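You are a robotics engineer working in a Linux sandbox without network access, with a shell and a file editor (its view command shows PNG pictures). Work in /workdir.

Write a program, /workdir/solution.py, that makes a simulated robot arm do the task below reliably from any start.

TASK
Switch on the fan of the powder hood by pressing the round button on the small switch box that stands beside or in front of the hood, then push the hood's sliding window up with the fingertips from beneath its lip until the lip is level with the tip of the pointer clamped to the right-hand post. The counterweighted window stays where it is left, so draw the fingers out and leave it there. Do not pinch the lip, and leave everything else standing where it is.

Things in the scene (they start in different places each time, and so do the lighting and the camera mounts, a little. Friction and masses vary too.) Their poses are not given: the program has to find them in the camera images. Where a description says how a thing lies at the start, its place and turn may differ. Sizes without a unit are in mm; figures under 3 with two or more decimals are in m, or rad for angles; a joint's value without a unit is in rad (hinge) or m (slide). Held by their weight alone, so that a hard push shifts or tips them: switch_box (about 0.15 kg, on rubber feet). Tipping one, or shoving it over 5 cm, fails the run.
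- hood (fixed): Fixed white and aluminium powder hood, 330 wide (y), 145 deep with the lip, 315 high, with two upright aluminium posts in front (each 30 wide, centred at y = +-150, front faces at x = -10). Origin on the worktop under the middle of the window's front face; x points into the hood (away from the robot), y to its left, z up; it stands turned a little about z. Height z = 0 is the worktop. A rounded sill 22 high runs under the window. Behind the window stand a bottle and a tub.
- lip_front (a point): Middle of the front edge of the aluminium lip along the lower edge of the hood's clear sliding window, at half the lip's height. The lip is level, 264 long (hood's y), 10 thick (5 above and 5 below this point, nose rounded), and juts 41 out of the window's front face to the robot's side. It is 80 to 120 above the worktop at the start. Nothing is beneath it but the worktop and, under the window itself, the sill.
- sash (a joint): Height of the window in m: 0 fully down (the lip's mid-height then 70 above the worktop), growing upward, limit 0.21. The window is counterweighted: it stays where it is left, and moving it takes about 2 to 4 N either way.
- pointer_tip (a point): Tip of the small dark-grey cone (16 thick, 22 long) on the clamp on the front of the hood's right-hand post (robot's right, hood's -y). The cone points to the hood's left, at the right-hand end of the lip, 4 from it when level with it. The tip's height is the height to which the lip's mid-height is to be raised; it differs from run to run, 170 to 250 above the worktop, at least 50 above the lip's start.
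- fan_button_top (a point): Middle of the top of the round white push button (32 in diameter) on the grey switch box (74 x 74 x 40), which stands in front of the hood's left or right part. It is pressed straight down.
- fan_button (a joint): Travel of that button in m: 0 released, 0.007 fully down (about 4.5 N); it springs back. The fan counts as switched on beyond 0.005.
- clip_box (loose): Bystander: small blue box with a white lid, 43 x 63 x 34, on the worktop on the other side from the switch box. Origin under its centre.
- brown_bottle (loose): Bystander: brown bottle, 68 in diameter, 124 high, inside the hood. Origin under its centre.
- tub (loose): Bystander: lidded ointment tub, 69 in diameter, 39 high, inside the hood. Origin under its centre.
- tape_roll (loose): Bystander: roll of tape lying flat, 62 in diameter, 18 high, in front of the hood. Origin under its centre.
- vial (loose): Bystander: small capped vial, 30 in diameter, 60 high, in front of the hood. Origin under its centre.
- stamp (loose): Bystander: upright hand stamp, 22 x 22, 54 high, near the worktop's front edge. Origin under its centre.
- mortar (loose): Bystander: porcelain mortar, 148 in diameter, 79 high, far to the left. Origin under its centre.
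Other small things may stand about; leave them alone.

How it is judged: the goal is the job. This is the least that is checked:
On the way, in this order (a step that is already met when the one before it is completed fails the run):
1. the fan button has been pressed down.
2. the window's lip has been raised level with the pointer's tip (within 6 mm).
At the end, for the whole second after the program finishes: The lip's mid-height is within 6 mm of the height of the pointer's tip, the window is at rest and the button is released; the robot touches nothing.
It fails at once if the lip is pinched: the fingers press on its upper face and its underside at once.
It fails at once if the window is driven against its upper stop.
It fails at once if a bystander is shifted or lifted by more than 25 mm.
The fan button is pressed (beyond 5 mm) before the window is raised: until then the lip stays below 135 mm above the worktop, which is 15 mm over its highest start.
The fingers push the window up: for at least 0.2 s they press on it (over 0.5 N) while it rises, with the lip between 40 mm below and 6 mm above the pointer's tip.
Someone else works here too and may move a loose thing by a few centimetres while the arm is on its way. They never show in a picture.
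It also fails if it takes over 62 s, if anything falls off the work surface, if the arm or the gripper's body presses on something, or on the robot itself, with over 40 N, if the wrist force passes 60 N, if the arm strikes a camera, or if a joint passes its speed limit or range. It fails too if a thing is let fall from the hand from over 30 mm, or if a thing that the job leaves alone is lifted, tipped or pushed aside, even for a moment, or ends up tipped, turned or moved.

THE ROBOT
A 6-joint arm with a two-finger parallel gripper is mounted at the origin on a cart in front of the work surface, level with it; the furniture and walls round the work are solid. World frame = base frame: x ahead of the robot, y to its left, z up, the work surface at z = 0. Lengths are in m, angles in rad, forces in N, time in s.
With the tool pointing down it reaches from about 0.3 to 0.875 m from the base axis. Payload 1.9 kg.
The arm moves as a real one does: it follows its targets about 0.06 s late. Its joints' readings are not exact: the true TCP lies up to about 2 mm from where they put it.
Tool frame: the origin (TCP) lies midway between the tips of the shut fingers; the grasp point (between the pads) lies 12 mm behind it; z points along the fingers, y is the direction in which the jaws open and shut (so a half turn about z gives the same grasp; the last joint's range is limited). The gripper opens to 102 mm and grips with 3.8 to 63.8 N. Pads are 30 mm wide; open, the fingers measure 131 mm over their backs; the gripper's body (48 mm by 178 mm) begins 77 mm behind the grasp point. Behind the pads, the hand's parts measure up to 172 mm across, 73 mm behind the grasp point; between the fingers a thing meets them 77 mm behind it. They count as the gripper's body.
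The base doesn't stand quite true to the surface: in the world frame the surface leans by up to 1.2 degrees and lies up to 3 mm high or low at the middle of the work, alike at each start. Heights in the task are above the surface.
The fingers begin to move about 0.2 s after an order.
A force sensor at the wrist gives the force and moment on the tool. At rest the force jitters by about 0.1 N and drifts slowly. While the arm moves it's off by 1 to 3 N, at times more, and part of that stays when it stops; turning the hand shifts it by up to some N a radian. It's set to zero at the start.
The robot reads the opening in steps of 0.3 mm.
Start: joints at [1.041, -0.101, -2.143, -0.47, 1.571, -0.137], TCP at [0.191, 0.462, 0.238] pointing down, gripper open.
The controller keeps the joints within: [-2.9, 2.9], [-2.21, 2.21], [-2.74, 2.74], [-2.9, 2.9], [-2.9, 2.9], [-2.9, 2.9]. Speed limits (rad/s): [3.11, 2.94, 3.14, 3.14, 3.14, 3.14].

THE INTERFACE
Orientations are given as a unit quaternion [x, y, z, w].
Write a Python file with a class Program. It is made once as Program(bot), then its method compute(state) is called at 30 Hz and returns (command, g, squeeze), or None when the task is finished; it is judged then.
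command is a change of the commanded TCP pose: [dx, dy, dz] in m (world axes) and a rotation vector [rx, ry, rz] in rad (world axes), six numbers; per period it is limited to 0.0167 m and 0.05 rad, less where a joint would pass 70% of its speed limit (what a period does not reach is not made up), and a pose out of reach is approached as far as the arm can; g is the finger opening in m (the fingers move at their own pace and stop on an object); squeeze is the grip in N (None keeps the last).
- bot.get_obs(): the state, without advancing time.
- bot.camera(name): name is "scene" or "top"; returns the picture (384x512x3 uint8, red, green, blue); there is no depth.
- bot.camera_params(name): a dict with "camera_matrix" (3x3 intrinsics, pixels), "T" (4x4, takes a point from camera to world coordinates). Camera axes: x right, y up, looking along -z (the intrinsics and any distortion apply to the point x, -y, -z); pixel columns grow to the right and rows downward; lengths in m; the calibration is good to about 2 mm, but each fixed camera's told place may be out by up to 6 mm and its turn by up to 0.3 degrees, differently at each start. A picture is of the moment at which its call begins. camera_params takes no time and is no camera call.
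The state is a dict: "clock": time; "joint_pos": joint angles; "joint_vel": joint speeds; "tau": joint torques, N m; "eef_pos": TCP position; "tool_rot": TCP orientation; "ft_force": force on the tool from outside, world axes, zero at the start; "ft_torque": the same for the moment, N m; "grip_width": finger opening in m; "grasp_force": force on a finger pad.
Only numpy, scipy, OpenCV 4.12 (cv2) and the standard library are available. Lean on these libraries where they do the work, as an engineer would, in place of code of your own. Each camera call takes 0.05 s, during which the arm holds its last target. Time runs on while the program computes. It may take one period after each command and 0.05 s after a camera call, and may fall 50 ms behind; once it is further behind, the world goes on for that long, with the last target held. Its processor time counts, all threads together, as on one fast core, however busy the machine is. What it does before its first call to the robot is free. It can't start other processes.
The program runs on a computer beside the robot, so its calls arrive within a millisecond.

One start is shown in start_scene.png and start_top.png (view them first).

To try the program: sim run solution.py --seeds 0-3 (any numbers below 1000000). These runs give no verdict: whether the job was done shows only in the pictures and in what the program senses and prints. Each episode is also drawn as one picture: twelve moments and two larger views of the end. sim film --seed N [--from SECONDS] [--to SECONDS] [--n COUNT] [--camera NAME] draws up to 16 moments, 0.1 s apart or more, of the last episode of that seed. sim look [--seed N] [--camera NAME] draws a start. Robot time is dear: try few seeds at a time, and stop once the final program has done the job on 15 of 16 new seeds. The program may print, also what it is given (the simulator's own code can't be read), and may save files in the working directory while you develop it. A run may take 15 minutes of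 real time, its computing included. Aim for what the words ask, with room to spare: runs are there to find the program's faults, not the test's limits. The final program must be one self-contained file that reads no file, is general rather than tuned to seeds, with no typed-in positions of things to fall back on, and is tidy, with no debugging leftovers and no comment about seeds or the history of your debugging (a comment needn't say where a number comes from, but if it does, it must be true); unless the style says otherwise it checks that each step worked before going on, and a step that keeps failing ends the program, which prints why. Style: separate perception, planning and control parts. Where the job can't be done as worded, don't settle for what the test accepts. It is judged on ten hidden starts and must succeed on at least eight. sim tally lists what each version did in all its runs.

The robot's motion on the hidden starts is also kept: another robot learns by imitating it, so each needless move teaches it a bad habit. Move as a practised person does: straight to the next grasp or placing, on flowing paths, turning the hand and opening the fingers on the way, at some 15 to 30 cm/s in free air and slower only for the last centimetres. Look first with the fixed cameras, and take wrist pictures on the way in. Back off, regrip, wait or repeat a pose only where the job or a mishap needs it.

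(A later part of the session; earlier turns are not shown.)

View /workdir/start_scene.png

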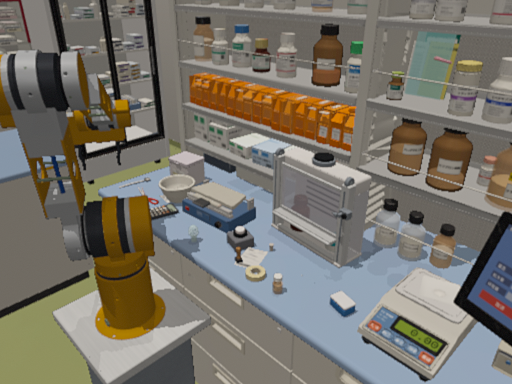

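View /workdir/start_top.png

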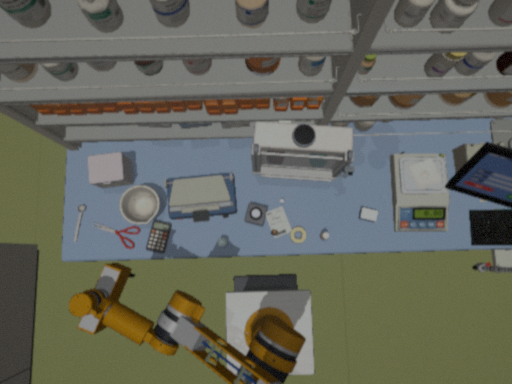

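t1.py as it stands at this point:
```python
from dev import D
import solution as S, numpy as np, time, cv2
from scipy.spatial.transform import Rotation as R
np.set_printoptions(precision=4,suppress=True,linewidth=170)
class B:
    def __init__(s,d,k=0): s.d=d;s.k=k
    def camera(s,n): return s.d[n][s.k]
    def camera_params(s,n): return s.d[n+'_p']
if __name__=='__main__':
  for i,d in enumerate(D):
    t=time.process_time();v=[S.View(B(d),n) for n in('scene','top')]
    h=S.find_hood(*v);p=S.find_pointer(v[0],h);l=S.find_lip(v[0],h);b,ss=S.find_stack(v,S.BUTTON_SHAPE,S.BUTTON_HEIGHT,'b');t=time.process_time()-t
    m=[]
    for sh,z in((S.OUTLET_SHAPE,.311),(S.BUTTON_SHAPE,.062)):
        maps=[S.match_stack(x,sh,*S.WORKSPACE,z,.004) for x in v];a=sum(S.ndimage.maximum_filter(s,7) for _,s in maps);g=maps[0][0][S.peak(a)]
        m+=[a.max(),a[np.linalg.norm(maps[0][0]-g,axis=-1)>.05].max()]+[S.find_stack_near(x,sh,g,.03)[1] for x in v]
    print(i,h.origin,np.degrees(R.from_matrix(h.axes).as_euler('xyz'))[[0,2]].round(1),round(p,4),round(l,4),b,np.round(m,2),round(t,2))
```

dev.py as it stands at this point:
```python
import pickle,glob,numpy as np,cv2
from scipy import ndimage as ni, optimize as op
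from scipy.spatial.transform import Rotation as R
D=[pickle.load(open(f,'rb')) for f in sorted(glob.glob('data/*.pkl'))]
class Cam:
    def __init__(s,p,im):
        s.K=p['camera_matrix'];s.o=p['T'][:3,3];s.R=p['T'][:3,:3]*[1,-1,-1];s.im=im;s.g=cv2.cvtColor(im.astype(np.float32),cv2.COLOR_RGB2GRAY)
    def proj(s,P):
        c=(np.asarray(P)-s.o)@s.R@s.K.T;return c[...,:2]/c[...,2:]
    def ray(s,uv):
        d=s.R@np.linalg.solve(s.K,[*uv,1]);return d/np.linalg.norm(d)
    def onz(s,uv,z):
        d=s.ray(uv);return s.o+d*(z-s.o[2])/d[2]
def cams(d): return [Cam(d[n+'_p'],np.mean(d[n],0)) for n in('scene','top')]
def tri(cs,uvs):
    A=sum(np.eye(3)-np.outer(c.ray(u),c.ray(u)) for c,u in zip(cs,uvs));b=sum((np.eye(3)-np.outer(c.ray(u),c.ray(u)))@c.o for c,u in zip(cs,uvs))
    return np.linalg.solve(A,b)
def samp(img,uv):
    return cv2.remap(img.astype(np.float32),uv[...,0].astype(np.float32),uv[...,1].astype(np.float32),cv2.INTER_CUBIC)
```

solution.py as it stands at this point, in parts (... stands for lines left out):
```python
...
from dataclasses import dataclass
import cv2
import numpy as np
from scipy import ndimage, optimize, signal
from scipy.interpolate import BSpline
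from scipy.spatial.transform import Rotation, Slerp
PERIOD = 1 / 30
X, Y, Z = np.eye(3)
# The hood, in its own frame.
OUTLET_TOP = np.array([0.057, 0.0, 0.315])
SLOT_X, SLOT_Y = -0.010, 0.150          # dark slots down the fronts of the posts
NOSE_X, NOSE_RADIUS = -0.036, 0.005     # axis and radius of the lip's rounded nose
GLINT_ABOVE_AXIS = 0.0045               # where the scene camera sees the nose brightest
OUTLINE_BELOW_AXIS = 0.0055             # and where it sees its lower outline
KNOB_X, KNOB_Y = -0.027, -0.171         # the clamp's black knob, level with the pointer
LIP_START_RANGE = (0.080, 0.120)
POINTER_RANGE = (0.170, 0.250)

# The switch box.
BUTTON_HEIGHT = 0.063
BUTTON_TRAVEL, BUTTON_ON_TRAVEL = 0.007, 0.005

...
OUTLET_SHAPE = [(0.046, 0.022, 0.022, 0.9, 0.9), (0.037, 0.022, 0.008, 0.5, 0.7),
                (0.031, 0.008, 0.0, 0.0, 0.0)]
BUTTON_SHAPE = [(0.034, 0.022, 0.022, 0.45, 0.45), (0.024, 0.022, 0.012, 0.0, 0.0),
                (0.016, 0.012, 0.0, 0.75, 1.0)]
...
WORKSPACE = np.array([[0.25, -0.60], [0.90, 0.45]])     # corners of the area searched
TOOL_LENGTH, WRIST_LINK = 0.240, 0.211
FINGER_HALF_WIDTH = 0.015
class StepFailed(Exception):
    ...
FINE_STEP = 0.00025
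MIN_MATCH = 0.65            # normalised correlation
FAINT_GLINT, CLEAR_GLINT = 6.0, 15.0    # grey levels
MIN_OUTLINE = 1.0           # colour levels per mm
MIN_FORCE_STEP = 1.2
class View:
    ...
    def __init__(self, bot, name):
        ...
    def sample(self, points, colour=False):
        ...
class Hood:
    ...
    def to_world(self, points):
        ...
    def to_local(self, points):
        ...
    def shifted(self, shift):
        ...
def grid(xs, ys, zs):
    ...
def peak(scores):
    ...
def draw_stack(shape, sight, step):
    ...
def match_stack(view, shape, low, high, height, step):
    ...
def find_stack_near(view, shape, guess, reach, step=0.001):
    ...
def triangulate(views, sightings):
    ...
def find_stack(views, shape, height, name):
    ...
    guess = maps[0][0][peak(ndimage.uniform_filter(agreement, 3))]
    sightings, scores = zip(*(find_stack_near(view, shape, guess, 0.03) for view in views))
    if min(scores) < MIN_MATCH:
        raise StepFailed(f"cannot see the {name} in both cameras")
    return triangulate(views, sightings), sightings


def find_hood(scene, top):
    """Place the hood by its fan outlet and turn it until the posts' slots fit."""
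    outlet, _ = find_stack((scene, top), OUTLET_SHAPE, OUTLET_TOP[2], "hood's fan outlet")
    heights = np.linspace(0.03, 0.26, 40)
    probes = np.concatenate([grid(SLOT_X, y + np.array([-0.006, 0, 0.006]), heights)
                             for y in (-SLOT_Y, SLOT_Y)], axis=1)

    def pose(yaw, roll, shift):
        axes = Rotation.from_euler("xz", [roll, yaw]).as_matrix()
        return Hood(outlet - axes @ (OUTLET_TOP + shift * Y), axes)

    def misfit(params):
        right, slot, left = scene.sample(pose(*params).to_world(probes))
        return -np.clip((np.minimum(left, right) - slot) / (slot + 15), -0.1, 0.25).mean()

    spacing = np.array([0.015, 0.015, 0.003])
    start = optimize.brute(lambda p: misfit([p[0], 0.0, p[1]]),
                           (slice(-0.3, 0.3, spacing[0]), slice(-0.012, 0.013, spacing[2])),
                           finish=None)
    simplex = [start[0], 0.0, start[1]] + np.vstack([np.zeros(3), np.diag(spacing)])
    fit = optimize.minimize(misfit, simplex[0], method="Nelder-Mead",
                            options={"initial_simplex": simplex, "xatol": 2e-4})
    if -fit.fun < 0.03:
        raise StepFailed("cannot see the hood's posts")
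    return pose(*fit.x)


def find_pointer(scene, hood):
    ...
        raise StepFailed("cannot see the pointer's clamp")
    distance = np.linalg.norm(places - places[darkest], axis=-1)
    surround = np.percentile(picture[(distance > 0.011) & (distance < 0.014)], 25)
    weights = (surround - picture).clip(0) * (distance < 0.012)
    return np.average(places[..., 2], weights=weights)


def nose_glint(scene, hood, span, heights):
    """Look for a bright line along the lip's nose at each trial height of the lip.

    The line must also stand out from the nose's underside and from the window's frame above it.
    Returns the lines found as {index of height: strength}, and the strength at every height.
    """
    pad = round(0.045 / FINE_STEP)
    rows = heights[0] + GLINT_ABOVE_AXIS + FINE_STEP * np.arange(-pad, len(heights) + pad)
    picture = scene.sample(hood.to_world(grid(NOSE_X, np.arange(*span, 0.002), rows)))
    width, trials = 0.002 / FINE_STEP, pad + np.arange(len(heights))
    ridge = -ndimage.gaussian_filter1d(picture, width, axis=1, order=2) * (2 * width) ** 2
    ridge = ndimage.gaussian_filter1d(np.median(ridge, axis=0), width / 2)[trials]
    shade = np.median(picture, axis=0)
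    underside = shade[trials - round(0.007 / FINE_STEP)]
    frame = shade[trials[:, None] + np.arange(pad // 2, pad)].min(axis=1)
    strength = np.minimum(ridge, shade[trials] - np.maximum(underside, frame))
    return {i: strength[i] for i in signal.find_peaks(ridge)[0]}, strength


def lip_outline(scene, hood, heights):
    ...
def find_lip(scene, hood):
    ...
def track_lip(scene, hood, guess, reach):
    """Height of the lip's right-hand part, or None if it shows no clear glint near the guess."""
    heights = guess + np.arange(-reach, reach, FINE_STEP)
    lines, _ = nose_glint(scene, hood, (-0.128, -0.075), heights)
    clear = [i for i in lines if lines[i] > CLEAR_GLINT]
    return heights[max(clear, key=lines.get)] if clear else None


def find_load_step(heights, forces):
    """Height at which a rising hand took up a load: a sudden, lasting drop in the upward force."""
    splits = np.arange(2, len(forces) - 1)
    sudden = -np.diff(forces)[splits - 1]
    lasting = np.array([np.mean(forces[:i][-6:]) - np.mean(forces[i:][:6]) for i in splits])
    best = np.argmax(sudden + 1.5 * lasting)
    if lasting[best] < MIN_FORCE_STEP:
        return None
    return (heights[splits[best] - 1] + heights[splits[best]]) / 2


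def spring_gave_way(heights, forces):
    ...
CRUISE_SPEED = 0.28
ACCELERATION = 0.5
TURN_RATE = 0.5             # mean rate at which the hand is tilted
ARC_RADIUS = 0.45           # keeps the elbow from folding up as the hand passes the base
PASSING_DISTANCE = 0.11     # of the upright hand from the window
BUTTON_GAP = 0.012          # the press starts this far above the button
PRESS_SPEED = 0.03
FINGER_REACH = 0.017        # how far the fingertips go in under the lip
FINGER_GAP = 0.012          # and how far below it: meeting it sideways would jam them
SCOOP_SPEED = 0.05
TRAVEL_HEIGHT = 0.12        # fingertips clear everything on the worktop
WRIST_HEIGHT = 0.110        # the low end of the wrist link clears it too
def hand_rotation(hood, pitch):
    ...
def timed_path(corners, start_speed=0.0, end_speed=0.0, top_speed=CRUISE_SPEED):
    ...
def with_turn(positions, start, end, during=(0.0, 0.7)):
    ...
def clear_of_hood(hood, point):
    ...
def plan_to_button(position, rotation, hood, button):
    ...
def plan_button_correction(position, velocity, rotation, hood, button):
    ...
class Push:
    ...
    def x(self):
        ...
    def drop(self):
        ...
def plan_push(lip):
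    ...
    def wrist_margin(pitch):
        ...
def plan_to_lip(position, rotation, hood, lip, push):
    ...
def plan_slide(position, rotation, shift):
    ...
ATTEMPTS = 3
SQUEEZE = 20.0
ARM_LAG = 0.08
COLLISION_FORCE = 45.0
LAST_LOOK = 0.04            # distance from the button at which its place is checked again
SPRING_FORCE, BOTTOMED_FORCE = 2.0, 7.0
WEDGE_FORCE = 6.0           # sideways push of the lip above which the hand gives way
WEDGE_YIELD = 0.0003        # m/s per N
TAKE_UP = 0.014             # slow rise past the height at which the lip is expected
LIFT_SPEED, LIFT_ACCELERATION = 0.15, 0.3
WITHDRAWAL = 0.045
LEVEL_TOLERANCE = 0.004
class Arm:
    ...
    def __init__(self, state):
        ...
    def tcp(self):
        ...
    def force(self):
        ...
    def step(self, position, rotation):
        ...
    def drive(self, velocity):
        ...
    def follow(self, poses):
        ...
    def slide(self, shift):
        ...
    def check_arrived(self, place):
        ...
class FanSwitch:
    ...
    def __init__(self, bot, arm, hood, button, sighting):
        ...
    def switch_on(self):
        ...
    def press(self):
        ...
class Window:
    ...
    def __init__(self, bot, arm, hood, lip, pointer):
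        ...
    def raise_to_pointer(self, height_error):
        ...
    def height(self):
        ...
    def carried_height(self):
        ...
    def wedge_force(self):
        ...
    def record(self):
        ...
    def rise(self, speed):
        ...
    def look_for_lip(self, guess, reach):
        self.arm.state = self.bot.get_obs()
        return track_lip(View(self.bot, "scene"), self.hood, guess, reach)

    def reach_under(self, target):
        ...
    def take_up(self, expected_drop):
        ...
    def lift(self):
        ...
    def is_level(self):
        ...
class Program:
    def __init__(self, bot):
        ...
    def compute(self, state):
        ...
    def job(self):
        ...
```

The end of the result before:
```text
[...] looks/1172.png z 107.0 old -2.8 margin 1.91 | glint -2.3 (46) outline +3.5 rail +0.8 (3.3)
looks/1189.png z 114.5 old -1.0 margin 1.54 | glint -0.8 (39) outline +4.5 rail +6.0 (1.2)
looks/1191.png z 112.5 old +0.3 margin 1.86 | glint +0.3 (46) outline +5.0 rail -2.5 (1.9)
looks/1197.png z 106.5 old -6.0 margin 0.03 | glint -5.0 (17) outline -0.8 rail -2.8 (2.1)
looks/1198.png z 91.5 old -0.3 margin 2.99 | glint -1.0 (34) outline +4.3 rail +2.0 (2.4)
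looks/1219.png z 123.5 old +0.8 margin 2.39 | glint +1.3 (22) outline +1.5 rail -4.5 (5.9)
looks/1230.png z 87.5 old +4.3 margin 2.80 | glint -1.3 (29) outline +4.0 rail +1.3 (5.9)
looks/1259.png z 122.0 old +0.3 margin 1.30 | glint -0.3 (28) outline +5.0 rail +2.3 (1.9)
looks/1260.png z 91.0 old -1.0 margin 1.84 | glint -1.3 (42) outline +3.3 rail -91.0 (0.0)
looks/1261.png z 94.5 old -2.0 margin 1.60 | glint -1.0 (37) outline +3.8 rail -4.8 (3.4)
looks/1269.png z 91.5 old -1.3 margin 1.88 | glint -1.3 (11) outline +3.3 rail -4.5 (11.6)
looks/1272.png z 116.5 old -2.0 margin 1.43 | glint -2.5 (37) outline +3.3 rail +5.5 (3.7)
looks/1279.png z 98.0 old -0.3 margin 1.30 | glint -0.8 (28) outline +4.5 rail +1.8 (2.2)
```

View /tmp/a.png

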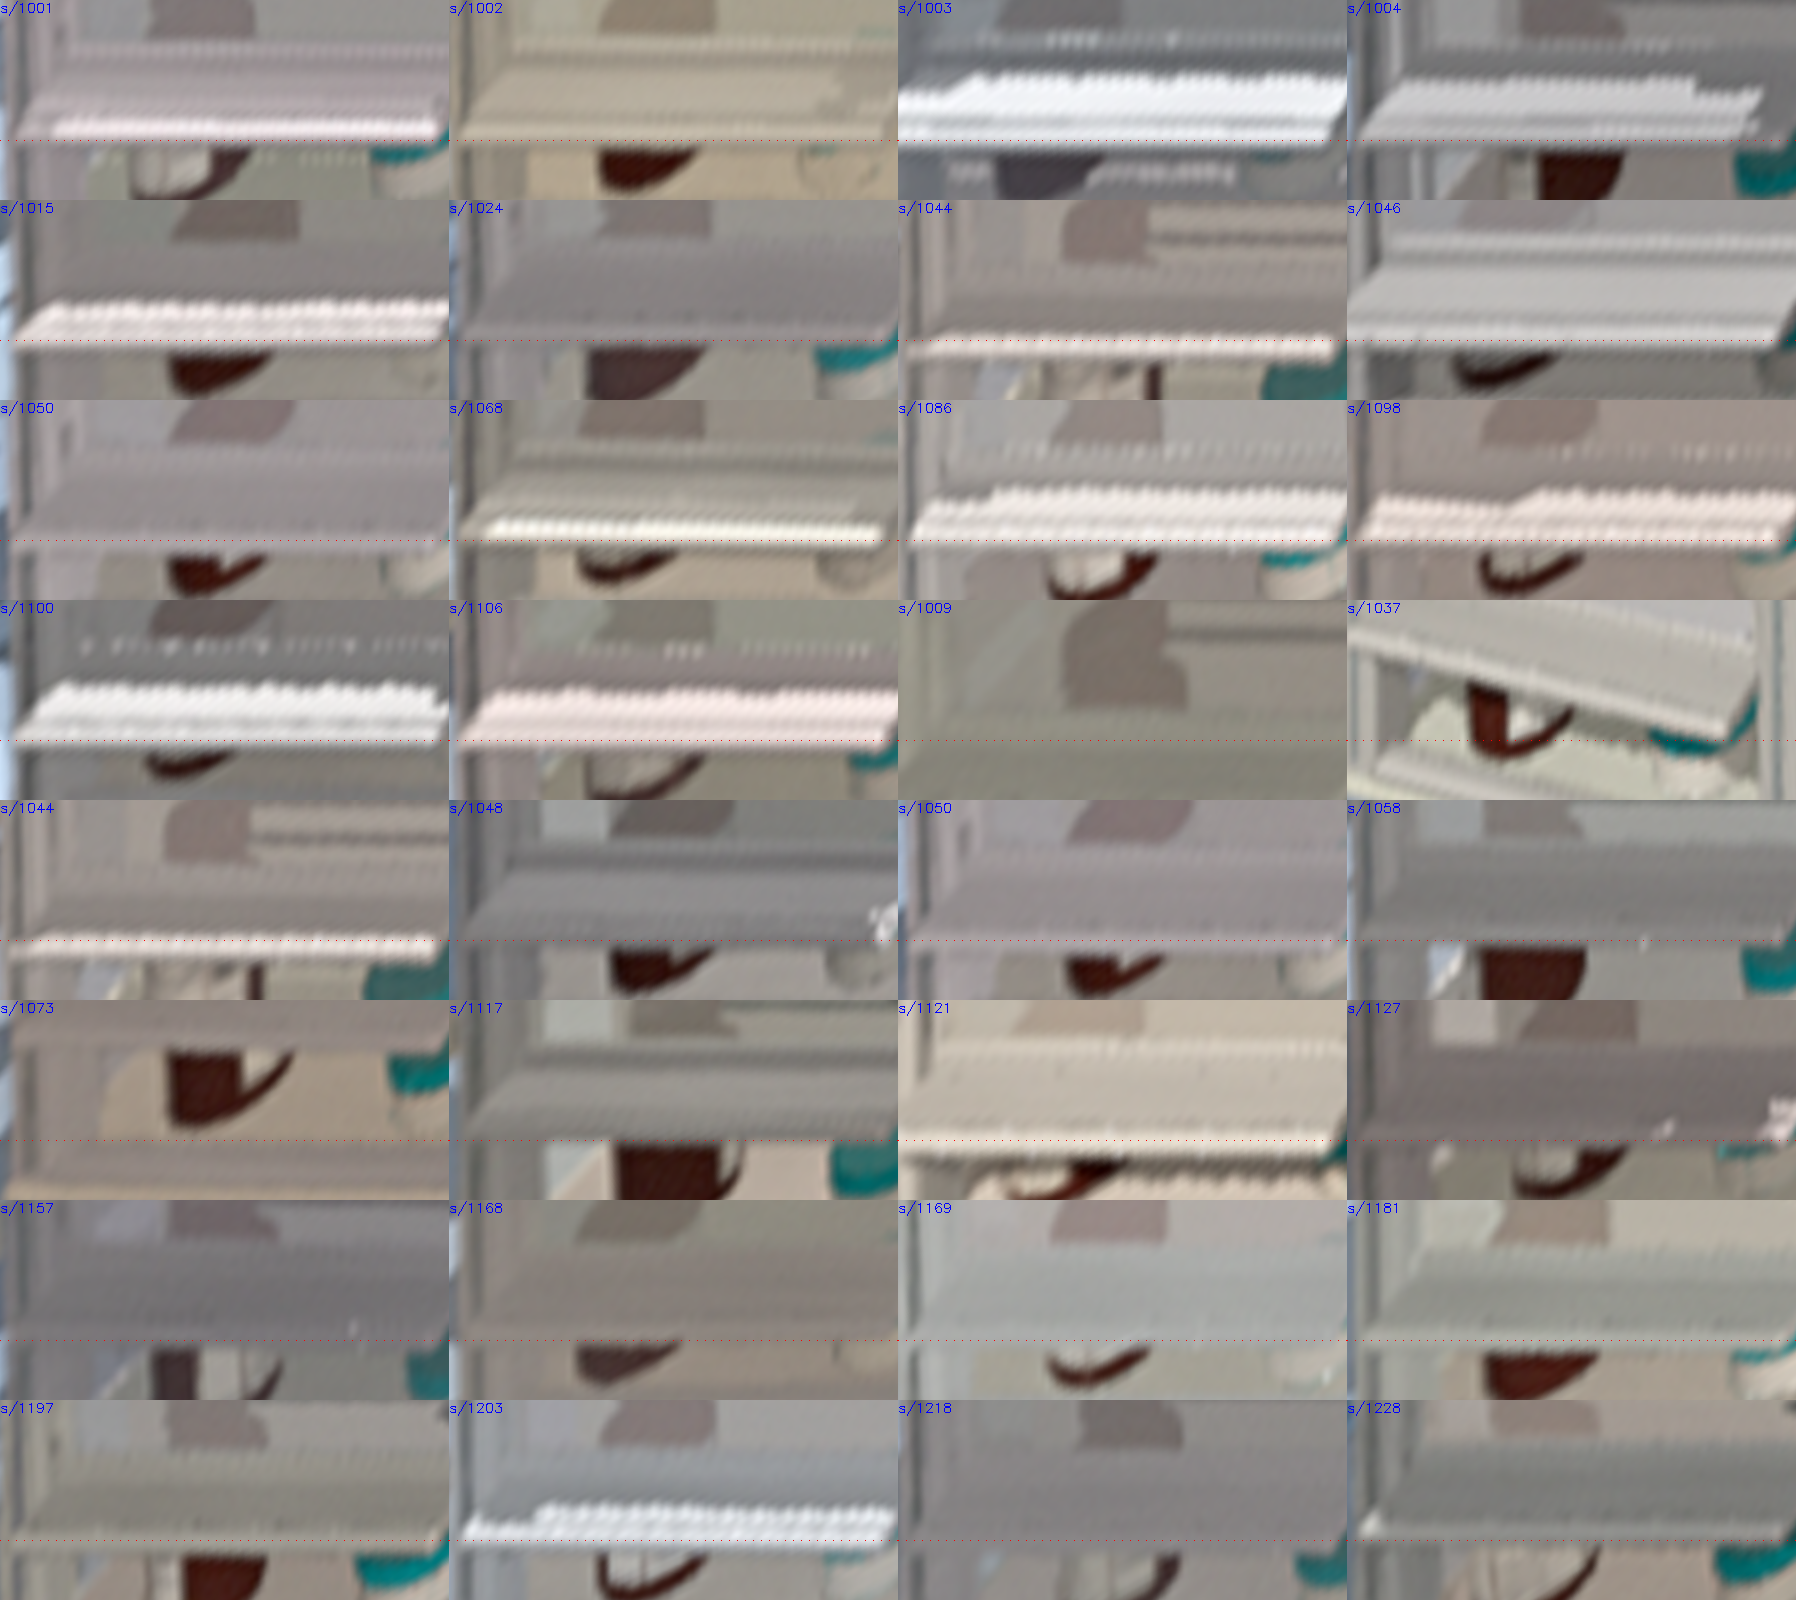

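```bash
cd /workdir; cat > lk7.py <<'E'
from t1 import *
import pickle,itertools
from dev import Cam,samp
nd=S.ndimage;st=.001;H=np.arange(.06,.135,st);res=[]
for f,d,h,s in pickle.load(open('lk.pkl','rb')):
    h=S.Hood(**h);v=S.View(B(d),'scene');old=S.find_lip(v,h)
    def band(x,lo,hi,kind):
        zs=np.arange(H[0]+lo-.005,H[-1]+hi+.006,st);p=v.sample(h.to_world(S.grid(x,np.arange(-.125,.085,.002),zs)),True)
        g=np.linalg.norm(nd.gaussian_filter(p,(2.5,1.5,0),order=(0,1,0) if kind=='z' else (1,0,0)),axis=-1).mean(0)[5:]
        e=np.log(g+.3);n=round((hi-lo)/st);return np.convolve(e,np.ones(n)/n,'valid')[:len(H)]
    c=np.array([band(-.036,-.007,.003,'z'),band(0,.016,.026,'z'),band(-.036,-.018,-.008,'y'),-band(-.036,.0,.04,'y'),band(0,.028,.04,'y'),band(0,.173,.185,'z')])
    res.append(dict(f=f,old=old,c=c,h=h,d=d))
for w in [(1,1,1,1,0,0),(1,1,1,2,0,0),(1,0,1,1,0,0),(1,1,1,2,1,0),(1,1,1,2,1,.5),(1,.5,1,1,0,0),(1,0,1,2,0,0),(1,1,2,2,0,0)]:
    for r in res:
        sc=np.array(w)@r['c'];k=sc.argmax();r['z']=H[k];r['mg']=sc[k]-sc[abs(H-H[k])>.012].max()
    e=np.array([r['z']-r['old'] for r in res])*1e3
    print(w,np.percentile(e[abs(e)<12],[0,2,50,98,100]).round(1),np.sort([r['mg'] for r in res])[:6].round(2),[(r['f'][-10:-4],round(x)) for r,x in zip(res,e) if abs(x)>6])
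E
python3 lk7.py; python3 -c "
import cv2,numpy as np
cv2.imwrite('/tmp/a.png',np.hstack([cv2.resize(cv2.imread(f'looks/{s}.png')[130:290,255:415],None,fx=4,fy=4,interpolation=cv2.INTER_CUBIC) for s in (1037,1218,1291)]))"
```

View /tmp/a.png

```text
(1, 1, 1, 1, 0, 0) [-3.8 -0.5  1.3  3.3  7. ] [0.26 0.3  0.34 0.38 0.57 0.6 ] [('s/1037', 22), ('s/1169', 7), ('s/1218', 28), ('s/1291', 26), ('026576', -42)]
(1, 1, 1, 2, 0, 0) [-2.8 -0.5  1.3  3.6  7. ] [0.03 0.1  0.52 0.6  0.84 0.9 ] [('s/1037', 24), ('s/1169', 7), ('s/1218', 28), ('s/1291', 27), ('026576', -42)]
(1, 0, 1, 1, 0, 0) [-3.8 -2.   1.8  3.3  5.3] [0.1  0.45 0.46 0.51 0.55 0.56] [('s/1037', 18), ('s/1218', 25), ('s/1269', 45), ('s/1291', 24), ('026576', -43)]
(1, 1, 1, 2, 1, 0) [-2.8 -0.5  1.3  3.9  7. ] [0.07 0.09 0.31 0.57 0.75 0.84] [('s/1037', 24), ('s/1044', 6), ('s/1169', 7), ('s/1218', 28), ('s/1291', 27), ('026576', -42)]
(1, 1, 1, 2, 1, 0.5) [-3.  -0.7  1.5  4.   9. ] [0.37 0.46 0.66 0.81 0.83 0.85] [('s/1037', 24), ('s/1169', 9), ('s/1218', 29), ('s/1291', 24), ('026576', -42)]
(1, 0.5, 1, 1, 0, 0) [-3.8 -1.1  1.5  3.   6. ] [0.36 0.39 0.48 0.5  0.51 0.64] [('s/1037', 21), ('s/1169', 6), ('s/1218', 26), ('s/1291', 25), ('026576', -42)]
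(1, 0, 1, 2, 0, 0) [-3.8 -2.   1.8  3.9  6.3] [0.05 0.08 0.17 0.21 0.34 0.38] [('s/1037', 22), ('s/1156', 6), ('s/1159', 6), ('s/1218', 26), ('s/1269', 45), ('s/1291', 25), ('026576', -43)]
(1, 1, 2, 2, 0, 0) [-10.   -1.3   1.3   3.5   7. ] [0.36 0.65 0.78 0.82 0.85 0.86] [('s/1037', 21), ('s/1169', 7), ('s/1218', 28), ('s/1236', -10), ('s/1291', 27), ('026576', -42)]
```

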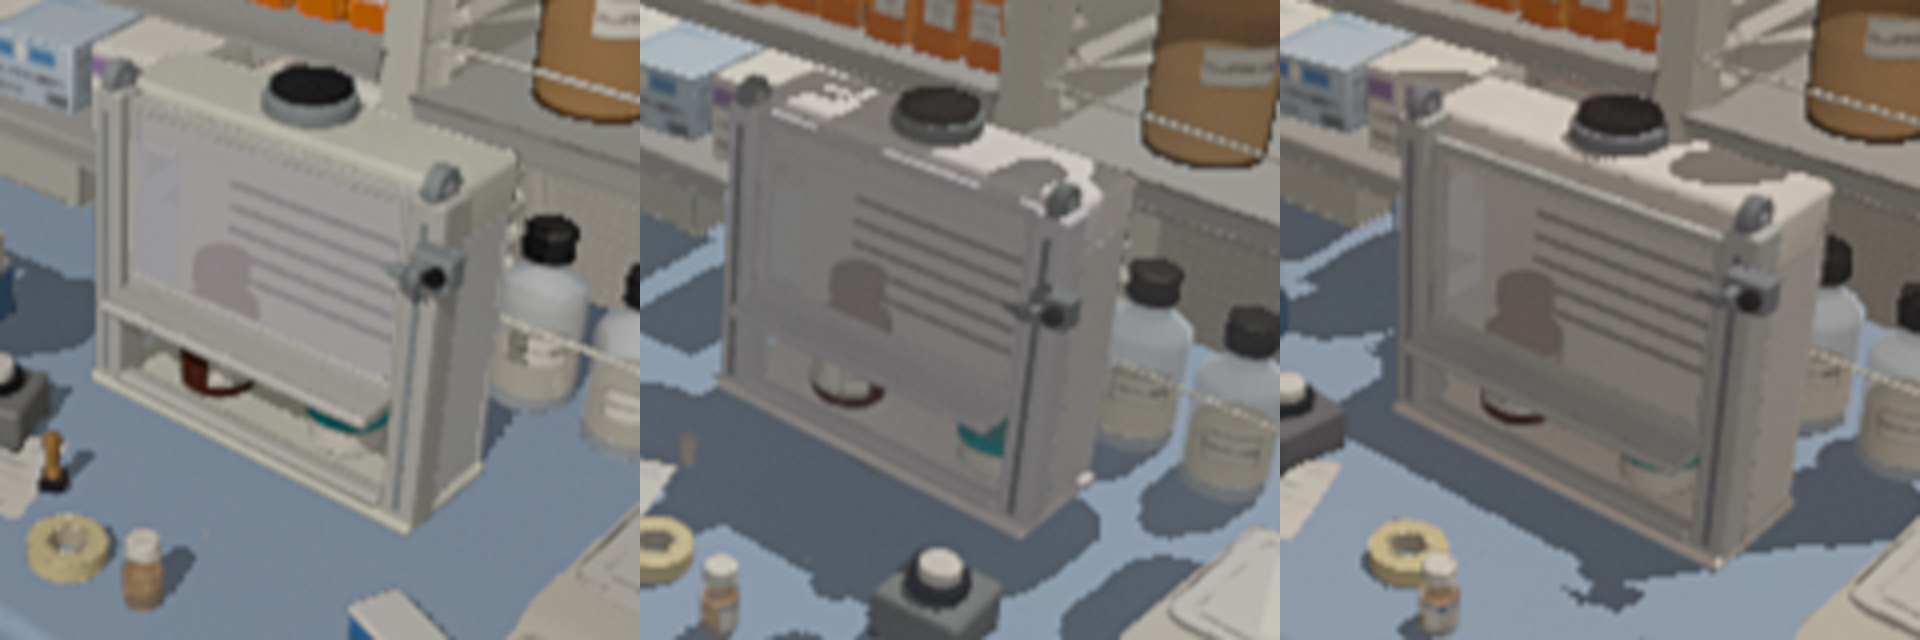

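```bash
cd /workdir; cp solution.py prev_solution.py; python3 - <<'E'
s=open('solution.py').read()
def rep(a,b):
    global s
    assert s.count(a)==1,a
    s=s.replace(a,b)
rep('''def find_hood(scene, top):
    """Place the hood by its fan outlet and turn it until the posts' slots fit."""
''','''def find_yaw(top, outlet):
    """The hood's turn: the direction of its long level edges, seen from above."""
    patch = grid(np.arange(-0.11, -0.04, 0.001), np.arange(-0.11, 0.11, 0.002), 0.0)

    def sharpness(yaw):
        turned = patch @ Rotation.from_euler("z", yaw).as_matrix().T
        return np.sum(np.diff(top.sample(outlet + turned).mean(axis=1)) ** 2)

    return max(np.arange(-0.3, 0.3, 0.005), key=sharpness)


def find_hood(scene, top):
    """Place the hood by its fan outlet and its edges, then adjust it until the posts' slots fit."""
''')
rep('''    spacing = np.array([0.015, 0.015, 0.003])
    start = optimize.brute(lambda p: misfit([p[0], 0.0, p[1]]),
                           (slice(-0.3, 0.3, spacing[0]), slice(-0.012, 0.013, spacing[2])),
                           finish=None)
    simplex = [start[0], 0.0, start[1]] + np.vstack([np.zeros(3), np.diag(spacing)])
''','''    yaw, spacing = find_yaw(top, outlet), np.array([0.015, 0.015, 0.003])
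    ranges = (yaw - 0.03, yaw + 0.03), (-0.02, 0.02), (-0.012, 0.012)
    start = optimize.brute(misfit, ranges, Ns=7, finish=None)
    simplex = start + np.vstack([np.zeros(3), np.diag(spacing) / 2])
''')
a=s.index("def nose_glint");b=s.index("def find_load_step")
s=s[:a]+'''def colour_change(scene, hood, x, heights, direction):
    """At each height, the mean change of colour per mm along the lip ("y") or upwards ("z")."""
    steps = np.array([0.002, heights[1] - heights[0]])
    places = grid(x, np.arange(-0.125, 0.085, steps[0]), heights)
    picture = scene.sample(hood.to_world(places), colour=True)
    axis = "yz".index(direction)
    slope = ndimage.gaussian_filter(picture, [0.005, 0.0015] / steps, np.eye(2, dtype=int)[axis],
                                    axes=(0, 1))
    return np.linalg.norm(slope, axis=-1).mean(axis=0) * 0.001 / steps[axis]


def find_lip_roughly(scene, hood):
    """The lip is a plain band with an edge below and above that cuts off the hood's contents."""
    step = 0.001
    trials = np.arange(LIP_START_RANGE[0] - 0.015, LIP_START_RANGE[1] + 0.015, step)
    heights = np.arange(trials[0] - 0.03, trials[-1] + 0.05, step)

    def band(x, low, high, direction):
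        evidence = np.log(colour_change(scene, hood, x, heights, direction) + 0.3)
        return np.interp(trials[:, None] + np.arange(low, high, step), heights, evidence).mean(1)

    nose_edge, frame_edge = band(NOSE_X, -0.007, 0.003, "z"), band(0.0, 0.016, 0.026, "z")
    contents, clutter = band(NOSE_X, -0.018, -0.008, "y"), band(NOSE_X, 0.0, 0.040, "y")
    return trials[np.argmax(nose_edge + frame_edge + contents - clutter)]


def find_glint(scene, hood, span, guess, reach, least=CLEAR_GLINT):
    """Height of the lip near the guess, from the bright line along its nose, or None.

    The line must also stand out from the nose's underside and from the window's frame above it.
    """
    heights = guess + np.arange(-reach, reach, FINE_STEP)
    pad = round(0.045 / FINE_STEP)
    rows = heights[0] + GLINT_ABOVE_AXIS + FINE_STEP * np.arange(-pad, len(heights) + pad)
    picture = scene.sample(hood.to_world(grid(NOSE_X, np.arange(*span, 0.002), rows)))
    width, trials = 0.002 / FINE_STEP, pad + np.arange(len(heights))
    ridge = -ndimage.gaussian_filter1d(picture, width, axis=1, order=2) * (2 * width) ** 2
    ridge = ndimage.gaussian_filter1d(np.median(ridge, axis=0), width / 2)[trials]
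    shade = np.median(picture, axis=0)
    underside = shade[trials - round(0.007 / FINE_STEP)]
    frame = shade[trials[:, None] + np.arange(pad // 2, pad)].min(axis=1)
    strength = np.minimum(ridge, shade[trials] - np.maximum(underside, frame))
    lines = [i for i in signal.find_peaks(ridge)[0] if strength[i] > least]
    return heights[max(lines, key=lambda i: strength[i])] if lines else None


def find_lip(scene, hood):
    """Starting height of the lip: from the glint on its nose or, in shadow, from its outline."""
    rough, reach = find_lip_roughly(scene, hood), 0.008
    for span, least in ((LIP_RIGHT_END, CLEAR_GLINT), (LIP_MIDDLE, FAINT_GLINT)):
        lip = find_glint(scene, hood, span, rough, reach, least)
        if lip is not None:
            return lip
    heights = rough + np.arange(-reach, reach, FINE_STEP)
    outline = colour_change(scene, hood, NOSE_X, heights - OUTLINE_BELOW_AXIS, "z")
    if outline.max() < MIN_OUTLINE:
        raise StepFailed("cannot see the window's lip")
    return heights[np.argmax(outline)]


'''+s[b:]
rep('track_lip(View(self.bot, "scene"), self.hood, guess, reach)','find_glint(View(self.bot, "scene"), self.hood, LIP_RIGHT_END, guess, reach)')
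rep("LIP_START_RANGE = ","LIP_RIGHT_END = (-0.128, -0.075)        # the stretch by the pointer that the hand never hides\nLIP_MIDDLE = (-0.120, 0.100)\nLIP_START_RANGE = ")
open('solution.py','w').write(s)
w=open('wrap.txt').read().replace('track_lip','find_glint');open('wrap.txt','w').write(w)
E
awk 'length>100' solution.py; cat > lk8.py <<'E'
from t1 import *
import pickle,glob,prev_solution as O
from dev import Cam,samp
class P:
    def __init__(s,p): s.p=p
    def camera(s,n): return s.p[1]
    def camera_params(s,n): return s.p[2]
V=[[S.View(B(d),n) for n in('scene','top')] for d in D]+[[S.View(P(p),'s') for p in pickle.load(open(f,'rb'))[1][:2]] for f in glob.glob('logs/*')+glob.glob('old/*')]
y=lambda h:np.degrees(R.from_matrix(h.axes).as_euler('xyz'))[[0,2]]
out=[]
for v in V:
    t=time.process_time();h=S.find_hood(*v);S.find_lip(v[0],h);t=time.process_time()-t;o=O.find_hood(*v);yt=np.degrees(S.find_yaw(v[1],S.find_stack(v,S.OUTLET_SHAPE,.315,'')[0]));out.append([*(y(h)-y(o)),yt-y(h)[1],t])
print(np.array(out).T.round(1))
res=[]
for f,d,h,s in pickle.load(open('lk.pkl','rb')):
    h=S.Hood(**h);v=S.View(B(d),'scene');l=S.find_lip(v,h);res.append((l-O.find_lip(v,h),f,d,h,l,S.find_lip_roughly(v,h)))
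res.sort(key=lambda r:-abs(r[0]));print([(r[1][-10:-4],round(r[0]*1e3,1),round((r[4]-r[5])*1e3,1)) for r in res[:16]]);print(np.percentile([(r[4]-r[5])*1e3 for r in res],[0,1,5,50,95,99,100]))
ims=[]
for r in res[:12]:
    c=Cam(r[2]['scene_p'],r[2]['scene'][0]);Y,Z=np.meshgrid(np.arange(.14,-.14,-.000625),r[4]+np.arange(.07,-.03,-.0005));im=samp(c.im,c.proj(r[3].to_world(np.stack([Y*0-.036,Y,Z],-1))))*1.2;im[140,::8]=[255,0,0];cv2.putText(im,r[1][-10:-4],(0,12),0,.45,(0,0,255));ims.append(im)
cv2.imwrite('/tmp/a.png',np.vstack([np.hstack(ims[i*4:i*4+4]) for i in range(3)])[...,::-1].clip(0,255).astype('u1'))
E
python3 lk8.py
```

View /tmp/a.png

```text
[[-0.1  0.  -0.  -0.  -0.  -0.  -0.1  0.   0.1 -0.  -0.  -0.   0.   0.1 -0.  -0.1 -0.1 -0.1 -0.1 -0.  -0.1 -0.1 -0.  -0.   0.   0.   0.1 -0.  -0.4 -0.1 -0.4 -0.  -0. ]
 [ 0.  -0.  -0.  -0.  -0.  -0.  -0.1  0.  -0.1 -0.  -0.   0.  -0.1 -0.   0.  -0.  -0.1 -0.  -0.  -0.   0.  -0.  -0.  -0.  -0.   0.   0.   0.   0.1 -0.   0.1 -0.   0. ]
 [ 0.2 -0.3 -0.5 -0.1 -0.4 -0.2  0.4 -0.2 -0.6  0.5  0.3 -0.1 -0.6 -0.2 -0.2  0.1  0.1 -0.3 -0.3  0.2  0.2 -0.3  0.5  0.2 -0.3 -0.3 -0.5 -0.1 -0.6  0.1 -0.6  0.5 -0.1]
 [ 0.1  0.1  0.1  0.1  0.1  0.1  0.1  0.1  0.1  0.1  0.1  0.1  0.1  0.1  0.1  0.1  0.1  0.1  0.1  0.1  0.1  0.1  0.1  0.1  0.1  0.1  0.1  0.1  0.1  0.1  0.1  0.1  0.1]]
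[('026576', np.float64(-44.0), np.float64(-2.0)), ('s/1218', np.float64(27.3), np.float64(-0.5)), ('s/1291', np.float64(24.8), np.float64(-1.3)), ('s/1037', np.float64(16.5), np.float64(-5.3)), ('s/1230', np.float64(-7.3), np.float64(-3.5)), ('s/1282', np.float64(3.5), np.float64(2.3)), ('s/1169', np.float64(2.0), np.float64(-5.0)), ('s/1168', np.float64(0.3), np.float64(2.3)), ('s/1286', np.float64(0.3), np.float64(0.5)), ('s/1000', np.float64(0.0), np.float64(-1.3)), ('s/1001', np.float64(0.0), np.float64(-2.0)), ('s/1002', np.float64(0.0), np.float64(-1.0)), ('s/1003', np.float64(0.0), np.float64(-1.5)), ('s/1004', np.float64(0.0), np.float64(-1.0)), ('s/1005', np.float64(0.0), np.float64(-2.0)), ('s/1006', np.float64(0.0), np.float64(-0.5))]
[-6.   -4.5  -2.75 -1.25  0.    2.09  2.5 ]
```

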